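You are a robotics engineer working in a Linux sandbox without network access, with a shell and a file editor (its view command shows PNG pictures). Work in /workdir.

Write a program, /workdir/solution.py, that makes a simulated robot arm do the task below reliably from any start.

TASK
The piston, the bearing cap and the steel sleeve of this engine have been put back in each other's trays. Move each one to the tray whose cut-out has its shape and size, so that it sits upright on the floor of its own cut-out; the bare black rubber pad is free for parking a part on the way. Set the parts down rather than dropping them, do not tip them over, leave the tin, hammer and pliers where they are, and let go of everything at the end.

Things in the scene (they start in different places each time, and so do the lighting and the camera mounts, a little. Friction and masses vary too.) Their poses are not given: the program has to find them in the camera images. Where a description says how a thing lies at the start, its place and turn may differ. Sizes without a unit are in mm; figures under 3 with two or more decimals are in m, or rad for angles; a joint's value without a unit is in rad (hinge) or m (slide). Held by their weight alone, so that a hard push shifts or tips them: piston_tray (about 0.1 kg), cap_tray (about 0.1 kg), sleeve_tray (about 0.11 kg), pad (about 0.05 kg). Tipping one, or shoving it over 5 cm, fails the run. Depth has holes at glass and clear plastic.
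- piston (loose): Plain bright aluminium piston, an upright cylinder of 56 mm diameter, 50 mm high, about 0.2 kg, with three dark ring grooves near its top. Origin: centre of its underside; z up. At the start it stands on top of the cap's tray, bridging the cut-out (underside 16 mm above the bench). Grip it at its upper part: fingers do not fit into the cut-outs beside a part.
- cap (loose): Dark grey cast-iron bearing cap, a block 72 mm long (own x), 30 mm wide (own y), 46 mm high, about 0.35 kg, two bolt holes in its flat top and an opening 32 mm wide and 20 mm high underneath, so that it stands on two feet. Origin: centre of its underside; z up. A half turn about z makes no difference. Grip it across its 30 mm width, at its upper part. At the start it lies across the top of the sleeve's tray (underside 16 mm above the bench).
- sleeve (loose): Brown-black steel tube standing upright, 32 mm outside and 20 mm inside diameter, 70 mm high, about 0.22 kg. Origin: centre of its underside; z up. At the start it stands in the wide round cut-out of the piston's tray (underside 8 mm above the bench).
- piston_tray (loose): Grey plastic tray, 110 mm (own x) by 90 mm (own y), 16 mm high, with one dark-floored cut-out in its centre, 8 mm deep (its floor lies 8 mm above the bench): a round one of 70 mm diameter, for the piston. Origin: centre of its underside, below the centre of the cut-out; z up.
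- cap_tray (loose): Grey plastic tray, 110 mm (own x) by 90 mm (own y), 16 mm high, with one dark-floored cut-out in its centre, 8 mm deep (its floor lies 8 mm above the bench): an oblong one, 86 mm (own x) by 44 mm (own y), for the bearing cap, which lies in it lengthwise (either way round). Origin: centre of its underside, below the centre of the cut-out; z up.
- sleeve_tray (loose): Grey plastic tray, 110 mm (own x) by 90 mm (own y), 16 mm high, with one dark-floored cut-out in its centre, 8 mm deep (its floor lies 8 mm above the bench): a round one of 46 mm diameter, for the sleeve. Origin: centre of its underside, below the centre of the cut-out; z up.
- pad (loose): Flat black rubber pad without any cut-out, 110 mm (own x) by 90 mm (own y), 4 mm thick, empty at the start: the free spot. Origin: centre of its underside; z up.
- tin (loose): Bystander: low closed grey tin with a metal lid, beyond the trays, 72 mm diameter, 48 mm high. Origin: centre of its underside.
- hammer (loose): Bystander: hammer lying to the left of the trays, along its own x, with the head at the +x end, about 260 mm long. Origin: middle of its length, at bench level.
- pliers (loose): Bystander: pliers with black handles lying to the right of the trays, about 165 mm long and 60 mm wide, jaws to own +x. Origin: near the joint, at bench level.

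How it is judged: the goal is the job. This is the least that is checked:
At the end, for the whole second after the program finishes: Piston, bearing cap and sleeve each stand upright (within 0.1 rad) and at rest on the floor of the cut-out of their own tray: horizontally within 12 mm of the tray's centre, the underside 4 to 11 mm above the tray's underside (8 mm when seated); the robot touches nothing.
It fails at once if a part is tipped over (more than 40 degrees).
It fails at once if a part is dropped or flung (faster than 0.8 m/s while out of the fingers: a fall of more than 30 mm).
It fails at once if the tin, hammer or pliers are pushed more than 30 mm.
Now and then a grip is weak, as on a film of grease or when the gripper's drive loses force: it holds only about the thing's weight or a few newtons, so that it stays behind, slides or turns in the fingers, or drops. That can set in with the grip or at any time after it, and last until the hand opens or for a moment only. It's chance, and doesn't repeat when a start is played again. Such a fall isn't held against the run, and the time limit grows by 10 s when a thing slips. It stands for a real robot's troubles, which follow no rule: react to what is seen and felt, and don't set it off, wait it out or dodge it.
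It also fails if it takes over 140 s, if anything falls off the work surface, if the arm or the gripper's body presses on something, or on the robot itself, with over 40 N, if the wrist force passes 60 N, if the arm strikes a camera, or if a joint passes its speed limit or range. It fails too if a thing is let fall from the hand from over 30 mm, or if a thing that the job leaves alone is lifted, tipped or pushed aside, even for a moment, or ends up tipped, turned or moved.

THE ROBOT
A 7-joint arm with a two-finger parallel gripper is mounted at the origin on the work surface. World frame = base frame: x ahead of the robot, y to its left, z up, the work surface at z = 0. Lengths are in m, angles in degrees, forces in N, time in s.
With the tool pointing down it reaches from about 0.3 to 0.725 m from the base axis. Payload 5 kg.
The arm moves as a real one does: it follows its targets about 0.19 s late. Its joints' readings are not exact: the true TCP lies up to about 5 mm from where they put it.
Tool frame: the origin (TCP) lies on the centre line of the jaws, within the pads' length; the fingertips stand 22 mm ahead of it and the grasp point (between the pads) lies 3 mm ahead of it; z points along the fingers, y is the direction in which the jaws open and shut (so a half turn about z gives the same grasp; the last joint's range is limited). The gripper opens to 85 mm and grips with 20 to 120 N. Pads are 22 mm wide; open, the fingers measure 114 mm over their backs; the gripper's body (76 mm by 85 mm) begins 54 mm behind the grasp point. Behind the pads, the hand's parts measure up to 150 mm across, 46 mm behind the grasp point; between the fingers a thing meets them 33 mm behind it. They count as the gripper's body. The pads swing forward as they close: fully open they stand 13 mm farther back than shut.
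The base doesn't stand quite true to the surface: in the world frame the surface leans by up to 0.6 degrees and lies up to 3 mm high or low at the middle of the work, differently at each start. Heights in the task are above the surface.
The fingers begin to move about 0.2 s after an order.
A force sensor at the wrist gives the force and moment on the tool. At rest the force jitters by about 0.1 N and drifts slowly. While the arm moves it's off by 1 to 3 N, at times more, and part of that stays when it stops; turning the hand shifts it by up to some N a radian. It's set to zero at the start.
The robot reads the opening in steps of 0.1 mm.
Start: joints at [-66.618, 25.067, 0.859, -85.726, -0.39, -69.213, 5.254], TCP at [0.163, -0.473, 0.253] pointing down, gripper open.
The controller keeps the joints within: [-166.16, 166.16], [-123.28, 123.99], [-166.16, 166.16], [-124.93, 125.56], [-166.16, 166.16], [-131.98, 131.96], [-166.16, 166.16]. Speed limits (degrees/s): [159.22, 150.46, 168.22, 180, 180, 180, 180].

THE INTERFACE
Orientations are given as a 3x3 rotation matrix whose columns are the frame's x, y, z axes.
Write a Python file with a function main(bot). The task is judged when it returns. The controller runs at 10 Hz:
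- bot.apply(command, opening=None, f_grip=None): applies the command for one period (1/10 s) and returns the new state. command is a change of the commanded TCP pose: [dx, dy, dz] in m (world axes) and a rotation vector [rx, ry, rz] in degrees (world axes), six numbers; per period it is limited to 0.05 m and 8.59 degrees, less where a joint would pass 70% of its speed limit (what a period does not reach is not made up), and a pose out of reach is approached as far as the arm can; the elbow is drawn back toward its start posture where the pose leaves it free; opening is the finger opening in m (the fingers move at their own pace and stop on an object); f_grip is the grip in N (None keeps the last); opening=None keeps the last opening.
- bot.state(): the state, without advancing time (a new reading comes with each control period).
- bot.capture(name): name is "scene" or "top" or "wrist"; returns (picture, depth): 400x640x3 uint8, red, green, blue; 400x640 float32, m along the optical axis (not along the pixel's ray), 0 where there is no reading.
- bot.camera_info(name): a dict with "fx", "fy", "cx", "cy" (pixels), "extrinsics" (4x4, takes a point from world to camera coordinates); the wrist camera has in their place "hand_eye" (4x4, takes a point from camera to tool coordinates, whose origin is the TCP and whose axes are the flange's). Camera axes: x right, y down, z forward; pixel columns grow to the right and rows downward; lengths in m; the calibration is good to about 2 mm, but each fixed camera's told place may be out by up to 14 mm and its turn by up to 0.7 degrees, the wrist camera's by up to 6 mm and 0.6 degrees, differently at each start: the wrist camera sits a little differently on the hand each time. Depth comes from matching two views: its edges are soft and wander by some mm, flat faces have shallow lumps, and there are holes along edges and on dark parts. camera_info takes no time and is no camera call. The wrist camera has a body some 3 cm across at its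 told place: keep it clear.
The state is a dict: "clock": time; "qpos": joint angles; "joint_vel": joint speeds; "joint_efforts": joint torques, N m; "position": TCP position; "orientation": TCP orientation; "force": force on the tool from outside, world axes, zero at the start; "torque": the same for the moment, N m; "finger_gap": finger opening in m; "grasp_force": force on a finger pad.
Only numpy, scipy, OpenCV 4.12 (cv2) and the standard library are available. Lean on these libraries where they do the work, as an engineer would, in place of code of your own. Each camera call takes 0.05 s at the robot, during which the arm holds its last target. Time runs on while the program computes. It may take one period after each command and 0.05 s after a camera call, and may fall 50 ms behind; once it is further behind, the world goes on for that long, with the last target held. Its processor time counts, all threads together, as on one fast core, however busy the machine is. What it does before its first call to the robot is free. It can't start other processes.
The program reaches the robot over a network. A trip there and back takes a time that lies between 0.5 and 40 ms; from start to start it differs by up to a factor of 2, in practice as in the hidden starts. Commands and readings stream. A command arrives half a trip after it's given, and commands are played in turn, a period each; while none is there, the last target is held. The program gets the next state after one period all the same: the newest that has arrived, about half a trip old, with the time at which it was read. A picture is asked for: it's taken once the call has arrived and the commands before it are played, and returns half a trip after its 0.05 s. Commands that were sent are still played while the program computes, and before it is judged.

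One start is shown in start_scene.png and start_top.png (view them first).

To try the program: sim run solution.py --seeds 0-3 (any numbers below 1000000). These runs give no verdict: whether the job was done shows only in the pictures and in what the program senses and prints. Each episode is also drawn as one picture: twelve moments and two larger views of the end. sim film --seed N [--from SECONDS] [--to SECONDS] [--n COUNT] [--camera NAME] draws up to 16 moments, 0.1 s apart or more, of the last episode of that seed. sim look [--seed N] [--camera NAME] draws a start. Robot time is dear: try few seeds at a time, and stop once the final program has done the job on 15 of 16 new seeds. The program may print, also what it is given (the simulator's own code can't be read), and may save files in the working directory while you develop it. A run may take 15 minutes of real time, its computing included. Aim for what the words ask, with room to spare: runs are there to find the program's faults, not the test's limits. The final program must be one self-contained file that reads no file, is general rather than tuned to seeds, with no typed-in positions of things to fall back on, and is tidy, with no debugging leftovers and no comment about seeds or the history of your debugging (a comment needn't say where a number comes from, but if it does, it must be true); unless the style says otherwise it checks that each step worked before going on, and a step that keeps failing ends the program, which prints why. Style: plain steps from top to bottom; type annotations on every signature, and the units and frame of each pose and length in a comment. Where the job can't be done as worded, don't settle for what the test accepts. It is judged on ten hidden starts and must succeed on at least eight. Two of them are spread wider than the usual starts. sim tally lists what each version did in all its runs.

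View /workdir/start_scene.png

View /workdir/start_top.png

```bash
cd /workdir; ls -la; sim --help; sim run --help; sim look --help; sim film --help; nproc; python3 -c "import cv2, scipy, matplotlib; print('ok')"
```

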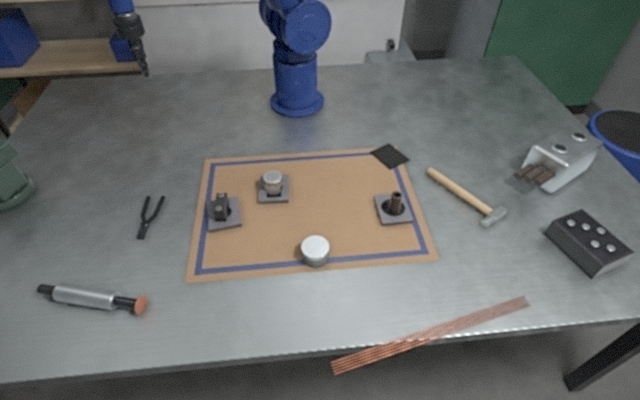

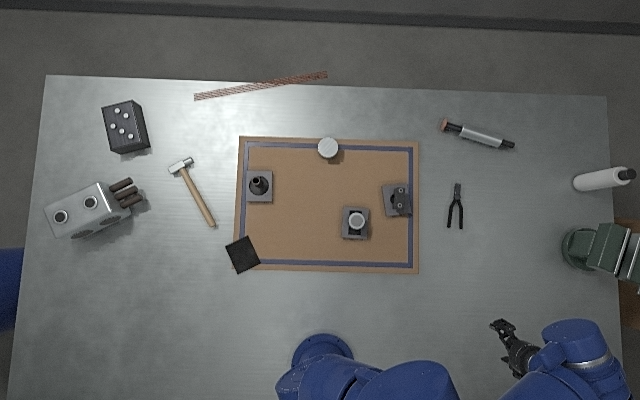

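```text
total 672
drwxr-xr-x  3 agent agent   4096 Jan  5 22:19 .
drwxr-xr-x 23 root  root    4096 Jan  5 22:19 ..
drwxr-xr-x  2 agent agent   4096 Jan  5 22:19 pics
-rw-r--r--  1 agent agent 343003 Jan  1  1970 start_scene.png
-rw-r--r--  1 agent agent 330374 Jan  1  1970 start_top.png
usage: sim [-h] {run,look,film,tally} ...

positional arguments:
  {run,look,film,tally}

options:
  -h, --help            show this help message and exit
usage: sim run [-h] [--seeds SEEDS] [--film] program

positional arguments:
  program

options:
  -h, --help     show this help message and exit
  --seeds SEEDS
  --film
usage: sim look [-h] [--seed SEED] [--camera CAMERA]

options:
  -h, --help       show this help message and exit
  --seed SEED
  --camera CAMERA
usage: sim film [-h] [--seed SEED] [--from START] [--to STOP] [--n N]
                [--camera CAMERA]

options:
  -h, --help       show this help message and exit
  --seed SEED
  --from START
  --to STOP
  --n N
  --camera CAMERA
4
Traceback (most recent call last):
  File "<string>", line 1, in <module>
    import cv2, scipy, matplotlib; print('ok')
    ^^^^^^^^^^^^^^^^^^^^^^^^^^^^^
ModuleNotFoundError: No module named 'matplotlib'
```

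```bash
cd /workdir; for s in 1 2 3 4 5 6 7 8; do sim look --seed $s --camera top; done; sim look --seed 1 --camera wrist; ls pics
mkdir -p dev; cat > dev/p0.py <<'E'
import numpy as np, pickle, time
def main(bot):
    d={}
    for n in ("scene","top","wrist"):
        d[n]=(bot.capture(n),bot.camera_info(n)); print(n,bot.camera_info(n))
    d['s']=bot.state(); print(d['s'])
    pickle.dump(d,open('/workdir/dev/p0.pkl','wb'))
E
sim run dev/p0.py --seeds 0; ls dev
```

```text
picture: /workdir/pics/look_1.png
picture: /workdir/pics/look_2.png
picture: /workdir/pics/look_3.png
picture: /workdir/pics/look_4.png
picture: /workdir/pics/look_5.png
picture: /workdir/pics/look_6.png
picture: /workdir/pics/look_7.png
picture: /workdir/pics/look_8.png
picture: /workdir/pics/look_9.png
look_1.png
look_2.png
look_3.png
look_4.png
look_5.png
look_6.png
look_7.png
look_8.png
look_9.png
seed 0: ran (1.5 s)
  peaks (forces smoothed over 0.04 s; joint_speed as a share of its limit): {'wrist_N': 0.01, 'joint_speed': 0.0}
  printed:
    scene {'fx': 378.4170437151378, 'fy': 378.4170437151378, 'cx': 322.04737187658543, 'cy': 202.17450908745823, 'extrinsics': array([[ 0.06423575,  0.99780864,  0.01586467, -0.06862238],
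           [ 0.73548055, -0.03659097, -0.67655706, -0.37583508],
           [-0.67449398,  0.05512731, -0.73621929,  1.52777173],
           [ 0.        ,  0.        ,  0.        ,  1.        ]])}
    top {'fx': 333.97868388231063, 'fy': 333.97868388231063, 'cx': 323.47752632634416, 'cy': 196.80576354364464, 'extrinsics': array([[-0.01302685, -0.99990643, -0.00417487,  0.02274731],
           [-0.99425696,  0.01339657, -0.10617739,  0.57948186],
           [ 0.10622338,  0.00276774, -0.99433844,  1.12847577],
           [ 0.        ,  0.        ,  0.        ,  1.        ]])}
    wrist {'fx': 329.6935770377356, 'fy': 329.6935770377356, 'cx': 321.9487198755075, 'cy': 201.24813446870024, 'hand_eye': array([[-3.31527096e-04, -9.55025887e-01, -2.96522252e-01,
             7.55126212e-02],
           [ 9.99999894e-01, -2.21700886e-04, -4.04006696e-04,
             1.12666651e-03],
           [ 3.20097607e-04, -2.96522354e-01,  9.55025859e-01,
            -1.21055232e-01],
           [ 0.00000000e+00,  0.00000000e+00,  0.00000000e+00,
             1.00000000e+00]])}
    {'clock': 0.1917, 'qpos': array([-66.61772838,  25.10429632,   0.86625656, -85.7621055 ,
            -0.38304743, -69.21381502,   5.25430716]), 'joint_vel': array([-0.06858474,  0.09651796, -0.05188955, -0.09996507,  0.01090434,
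           -0.00964576, -0.05827455]), 'joint_efforts': array([-1.99702861e-01, -7.42428552e+01, -3.38840742e+00,  2.75772848e+01,
           -1.13200596e+00,  5.32214126e-02, -1.42265558e-02]), 'position': array([ 0.16329317, -0.4722018 ,  0.25275766]), 'orientation': array([[ 3.26811285e-01, -9.45089531e-01, -4.02504113e-04],
           [-9.45088641e-01, -3.26811530e-01,  1.29764176e-03],
           [-1.35793062e-03, -4.36819045e-05, -9.99999077e-01]]), 'force': array([0.03121801, 0.03255643, 0.00521698]), 'torque': array([-0.00069431,  0.00029784,  0.00189151]), 'grasp_force': 0.0, 'finger_gap': 0.08536500000000001}
1 run
p0.pkl
p0.py
```

```bash
cd /workdir; python3 -c "
import cv2,numpy as np
im=[cv2.imread(f'pics/look_{i}.png') for i in range(1,10)]
print(im[0].shape)
im=[cv2.resize(i,(640,400)) for i in im]
c=[cv2.resize(i[100:300,170:490],(640,400),interpolation=cv2.INTER_CUBIC) for i in im[:8]]+[im[8]]
cv2.imwrite('dev/m.png',np.vstack([np.hstack(c[i:i+3]) for i in (0,3,6)]))"
```

View /workdir/dev/m.png

```text
(400, 640, 3)
```

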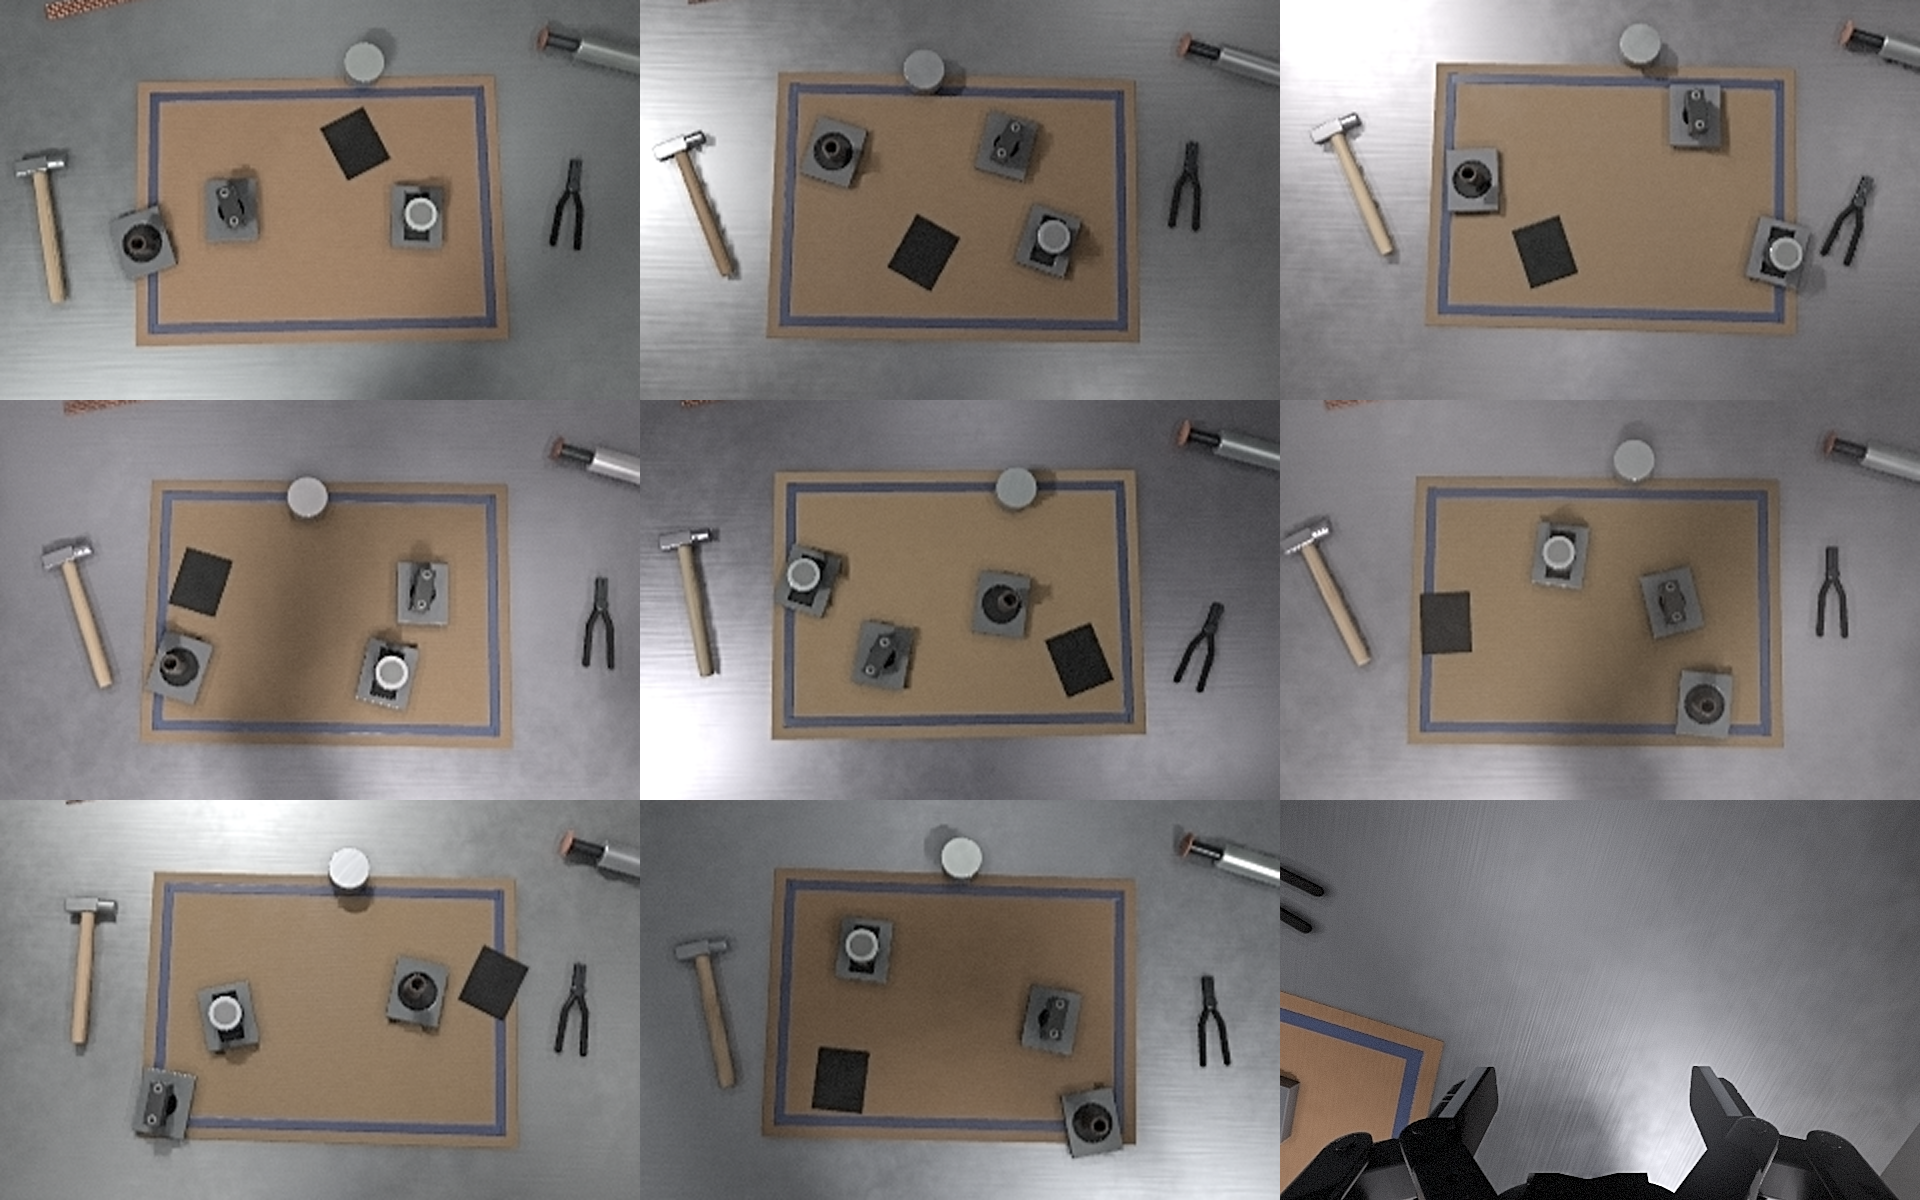

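```bash
cd /workdir; cat > dev/v0.py <<'E'
import pickle,numpy as np,cv2
d=pickle.load(open('dev/p0.pkl','rb'))
out=[]
for n in('top','scene'):
    (rgb,z),c=d[n]
    v,u=np.mgrid[:400,:640]
    P=np.stack([(u-c['cx'])/c['fx']*z,(v-c['cy'])/c['fy']*z,z],-1)
    T=np.linalg.inv(c['extrinsics']);print(T[:3,3])
    W=P@T[:3,:3].T+T[:3,3]
    h=cv2.applyColorMap(np.clip((W[...,2]+.02)/.1*255,0,255).astype('u1'),cv2.COLORMAP_TURBO);h[z==0]=0
    out.append(np.hstack([cv2.resize(i[110:310,150:490],None,fx=2.8,fy=2.8,interpolation=0) for i in (rgb[...,::-1],h)]))
cv2.imwrite('dev/m.png',np.vstack(out))
E
python3 dev/v0.py
```

View /workdir/dev/m.png

```text
[0.45657968 0.01185879 1.18370968]
[ 1.31130024 -0.02950211  0.87158982]
```

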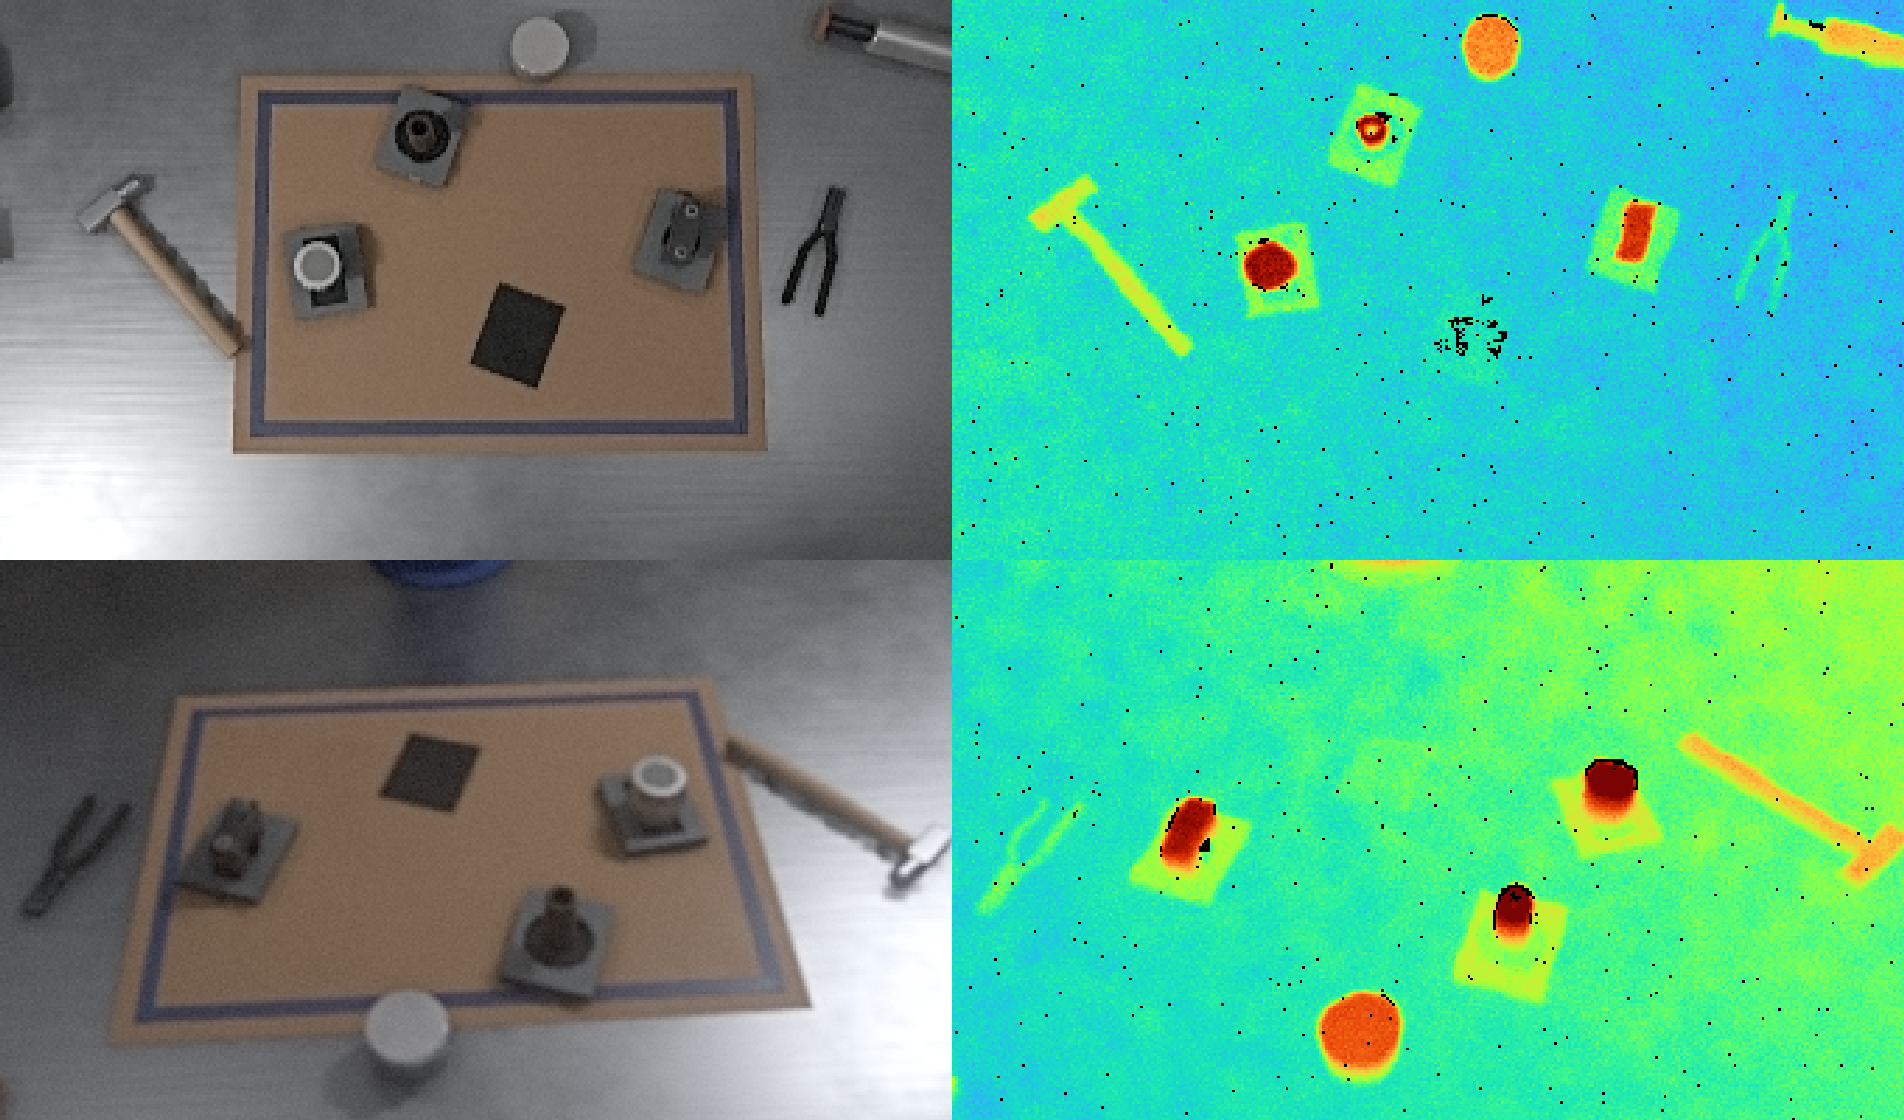

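```bash
cd /workdir; cat > dev/p1.py <<'E'
import numpy as np, pickle, cv2
from scipy.spatial.transform import Rotation as Rot
from scipy import ndimage as ndi
def down(y):
    c,s=np.cos(np.radians(y)),np.sin(np.radians(y)); return np.array([[c,s,0],[s,-c,0],[0,0,-1.]])
def main(bot):
    rec=[];log=[]
    s=bot.state(); C=[s['position'].copy(),s['orientation'].copy()]
    def ap(c,*a):
        s=bot.apply(c,*a); log.append((s,C[0].copy())); return s
    def move(p,y,v=.3):
        d=np.array(p)-C[0]; r=Rot.from_matrix(down(y)@C[1].T).as_rotvec(degrees=True)
        n=int(max(4,15*np.linalg.norm(d)/v,15*np.linalg.norm(r)/70))+1
        t=np.linspace(0,1,n+1)
        for k in np.diff(3*t*t-2*t**3):
            C[0]=C[0]+d*k; ap(np.r_[d*k,r*k])
        C[1]=down(y)
        for i in range(5): s=ap(np.zeros(6))
        print(round(s['clock'],1),np.round((s['position']-C[0])*1e3,1),s['force'].round(2))
    def snap(tag,n='wrist'):
        rec.append((tag,bot.capture(n),bot.camera_info(n),bot.state()))
    snap('top','top');snap('start')
    (rgb,z),c=rec[0][1:3]
    v,u=np.mgrid[:400,:640]
    P=np.stack([(u-c['cx'])/c['fx']*z,(v-c['cy'])/c['fy']*z,z],-1)
    T=np.linalg.inv(c['extrinsics']);W=P@T[:3,:3].T+T[:3,3]
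    m=(z>0)&(W[...,0]>.25)&(W[...,0]<.72)&(abs(W[...,1])<.38)
    q=W[m];k=np.ones(len(q),bool)
    for i in range(4):
        a=np.linalg.lstsq(np.c_[q[k,:2],np.ones(k.sum())],q[k,2],rcond=None)[0];k=abs(q[:,2]-q[:,:2]@a[:2]-a[2])<.005
    h=W[...,2]-W[...,:2]@a[:2]-a[2]
    L,n=ndi.label(m&(h>.055));ps=[]
    for i in range(1,n+1):
        if (L==i).sum()>15: ps.append(((L==i).sum(),W[L==i].mean(0)[:2],np.percentile(h[L==i],80),cv2.minAreaRect(W[L==i][:,:2].astype('f4'))))
    ps.sort(key=lambda p:-p[2]);print(a,ps)
    for nm,p in zip(('cap','piston','sleeve'),ps[::-1]):
        move([*p[1],.16],0);snap(nm+'16')
        move([*p[1],.11],0);snap(nm+'11')
        if nm=='piston':
            for y in(-70,90): move([*p[1],.12],y);snap(nm+str(y))
            move([*p[1],.11],0);snap(nm+'11b')
        _,(rgb,z),c,s=rec[-1]
        P=np.stack([(u-c['cx'])/c['fx']*z,(v-c['cy'])/c['fy']*z,z],-1)
        H=c['hand_eye'];W=(P@H[:3,:3].T+H[:3,3])@s['orientation'].T+s['position']
        q=W[(z>0)&(np.linalg.norm(W[...,:2]-p[1],axis=-1)<.055)&(W[...,2]>p[2]-.012)&(W[...,2]<.088)]
        (x,y),(w,l),an=cv2.minAreaRect(q[:,:2].astype('f4'));top=np.median(q[:,2])
        yaw=(an+45)%90-45 if nm=='cap' else 0
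        print(nm,x,y,w,l,yaw,top)
        move([x,y,.11],yaw);move([x,y,top-.008],yaw,.1);snap(nm+'pre')
        for i in range(14): s=ap(np.zeros(6),0,60);print(i,s['finger_gap'],s['grasp_force'],s['force'].round(1))
        move([x,y,top+.012],yaw,.1);snap(nm+'held')
        move([x,y,top-.008],yaw,.03)
        for i in range(10): s=ap(np.zeros(6),.085)
        move([x,y,.16],yaw)
    pickle.dump((rec,log),open('/workdir/dev/p1.pkl','wb'))
E
sim run dev/p1.py --seeds 0
cat > dev/v1.py <<'E'
import pickle,numpy as np,cv2,sys
rec,log=pickle.load(open('dev/p1.pkl','rb'))
out=[]
for tag,(rgb,z),c,s in rec[1:]:
    if tag not in sys.argv: continue
    v,u=np.mgrid[:400,:640]
    P=np.stack([(u-c['cx'])/c['fx']*z,(v-c['cy'])/c['fy']*z,z],-1)
    H=c['hand_eye'];W=(P@H[:3,:3].T+H[:3,3])@s['orientation'].T+s['position']
    h=cv2.applyColorMap(np.clip((W[...,2]+.01)/.12*255,0,255).astype('u1'),cv2.COLORMAP_TURBO);h[z==0]=0
    out.append(np.vstack([rgb[...,::-1],h]))
cv2.imwrite('dev/m.png',np.vstack([np.hstack(out[i:i+3]) for i in range(0,len(out),3)]))
E
python3 dev/v1.py cap11 piston11 sleeve11 capheld pistonheld sleeveheld
```

View /workdir/dev/m.png

```text
seed 0: ran (45.83 s)
  peaks (forces smoothed over 0.04 s; joint_speed as a share of its limit): {'wrist_N': 21.61, 'joint_speed': 0.72}
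  printed:
    [-0.27405116 -0.06986481  0.16676091] [(np.int64(2023), array([ 0.26277979, -0.11461492]), np.float64(0.6505841652712572), ((0.2630096673965454, -0.12058284133672714), (0.02567526139318943, 0.07758010923862457), 0.27189895510673523)), (np.int64(499), array([ 0.26634297, -0.36291277]), np.float64(0.5075172684935979), ((0.26731157302856445, -0.36065080761909485), (0.03448216989636421, 0.03867844119668007), 0.23811458051204681)), (np.int64(149), array([0.70576646, 0.11648917]), np.float64(0.09638205444504198), ((0.6996578574180603, 0.11606571078300476), (0.07453249394893646, 0.040473099797964096), 89.83948516845703)), (np.int64(223), array([0.55478374, 0.21602746]), np.float64(0.07802110011492197), ((0.5559571981430054, 0.21872586011886597), (0.05699067935347557, 0.05389540642499924), 48.07558059692383)), (np.int64(315), array([0.70023154, 0.33129458]), np.float64(0.06310248070703117), ((0.6903064250946045, 0.3208635151386261), (0.05903610214591026, 0.1179904118180275), 0.14569738507270813)), (np.int64(19), array([0.70883009, 0.23439913]), np.float64(0.0574150517511343), ((0.7059057950973511, 0.23279821872711182), (0.027636973187327385, 0.015169942751526833), 44.28721237182617))]
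    5.1 [-0.4  2.5  2.3] [-7.41 -3.15 -0.31]
    6.2 [ 0.5 -3.3  0.7] [-6.69 -3.16 -0.04]
    cap 0.6913336515426636 0.28102052211761475 0.0037740010302513838 0.02666386403143406 -1.0554351806640625 0.07845007299214377
    7.3 [ 0.8 -0.6  0.3] [-6.67 -2.67 -0.24]
    8.4 [-0.5 -0.2  0.5] [-6.74 -3.31  0.21]
    0 0.08536500000000001 0.0 [-6.7 -2.5  0.1]
    1 0.08536500000000001 0.0 [-6.7 -3.6 -0.4]
    2 0.075495 0.0 [-6.3 -2.9  0.3]
    3 0.06153 0.0 [-6.6 -2.8 -0.5]
    4 0.046515 0.0 [-6.8 -3.   0.2]
    5 0.03087 0.0 [-6.7 -3.   0.1]
    6 0.014910000000000001 0.0 [-6.7 -3.   0.1]
    7 0.00063 0.0 [-6.8 -3.1 -0.1]
    8 0.0 0.0 [-6.7 -2.9  0. ]
    9 0.0 0.0 [-6.7 -2.9  0.1]
    10 0.0 0.0 [-6.7 -3.  -0.1]
    11 0.0 0.0 [-6.6 -3.   0.1]
    12 0.0 0.0 [-6.8 -3.  -0.1]
    13 0.0 0.0 [-6.6 -3.1 -0. ]
    10.8 [-0.1 -0.4  0.4] [-6.7  -3.17  0.01]
    12.5 [-0.2  0.   0.5] [-6.73 -2.61  0.12]
    14.5 [0.1 2.5 0.5] [-6.65 -2.63  0.23]
    15.5 [ -6.4 -21.8  -6.7] [-6.99 -3.23  0.65]
    16.6 [-10.  -22.6 -14.8] [-6.97 -3.19 -0.05]
    18.7 [ -9.3 -20.2 -12.1] [-0.2   0.25  0.08]
    22.8 [ -7.2 -20.7  -7.4] [ -4.2  -11.61   0.22]
    25.4 [ -8.3 -21.5 -12.1] [-6.98 -2.96  0.3 ]
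    piston 0.6759714484214783 0.35759249329566956 0.02802199311554432 0.03481072932481766 0 0.079514231170053
    26.4 [ -8.  -20.8  -9.2] [-6.4  -3.45 -0.08]
    27.5 [ -9.1 -21.1 -12.3] [-6.34 -2.77  0.4 ]
    0 0.084945 0.0 [-6.8 -3.  -0.1]
    1 0.084945 0.0 [-6.8 -2.8  0.1]
    2 0.075075 0.0 [-6.7 -3.   0.1]
    3 0.061005000000000004 0.0 [-6.9 -3.   0.1]
    4 0.04599 0.0 [-6.8 -2.9  0.1]
    5 0.030345 0.0 [-7.  -3.   0.2]
    6 0.014385 0.0 [-6.9 -2.9  0.2]
    7 0.0005250000000000001 0.0 [-6.8 -3.   0.2]
    8 0.0 0.0 [-6.8 -3.1  0. ]
    9 0.0 0.0 [-6.8 -3.1 -0. ]
    10 0.0 0.0 [-6.7 -3.   0.1]
    11 0.0 0.0 [-6.7 -3.   0.1]
    12 0.0 0.0 [-6.9 -3.1  0.3]
    13 0.0 0.0 [-6.6 -3.   0.3]
    30.0 [ -8.2 -21.8 -12. ] [-6.69 -2.57 -0.18]
    31.6 [ -9.  -21.4 -12.5] [-6.67 -3.04  0.31]
    33.6 [ -9.7 -24.6 -13.7] [-6.73 -4.06  0.45]
    35.1 [ -8.3 -22.  -11. ] [-6.61 -3.08 -0.22]
    36.1 [-10.2 -22.1 -12.7] [-6.79 -3.12  0.35]
    sleeve 0.5315729975700378 0.21655753254890442 0.05779926851391792 0.07490009069442749 0 0.0726962532357453
    37.2 [ -8.2 -21.6 -10.8] [-6.46 -3.23  0.16]
    38.4 [ -8.9 -21.7 -11.7] [-6.39 -2.89  0.18]
    0 0.08505 0.20859223790466785 [-6.9 -2.5  0.8]
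    1 0.08505 0.04657951416447759 [-6.8 -2.8  0.1]
    2 0.075075 0.5005178041756153 [-6.8 -1.6  0.9]
    3 0.061005000000000004 0.4982582665979862 [-7.  -2.2  0.9]
    4 0.046095000000000004 42.37726271152496 [-10.5  -5.1  30.2]
    5 0.045360000000000004 49.94763135910034 [-10.9  -2.4  15.8]
    6 0.045360000000000004 49.815489649772644 [-9.1 -2.8 11. ]
    7 0.045255000000000004 50.071399211883545 [-8.5 -3.2  6.4]
    8 0.045255000000000004 51.16065323352814 [-9.9 -2.8 14. ]
    9 0.045255000000000004 51.956464648246765 [-11.3  -3.1  15.9]
    10 0.045255000000000004 51.774187088012695 [-10.8  -3.1  14.8]
    11 0.045255000000000004 51.82778298854828 [-11.1  -3.2  15. ]
    12 0.045255000000000004 51.99269771575928 [-11.3  -3.3  15.4]
    13 0.045255000000000004 52.112515568733215 [-11.5  -3.4  15.8]
    40.9 [ -8.3 -21.3 -11.7] [-7.09 -2.94 -2.11]
    42.5 [ -7.8 -21.3 -11.3] [-6.23 -2.38  7.21]
    44.5 [ -9.3 -21.5 -14.7] [-6.31 -2.76  0.13]
seed 0 drawn, picture: /workdir/pics/film_2_0.png
1 run
```

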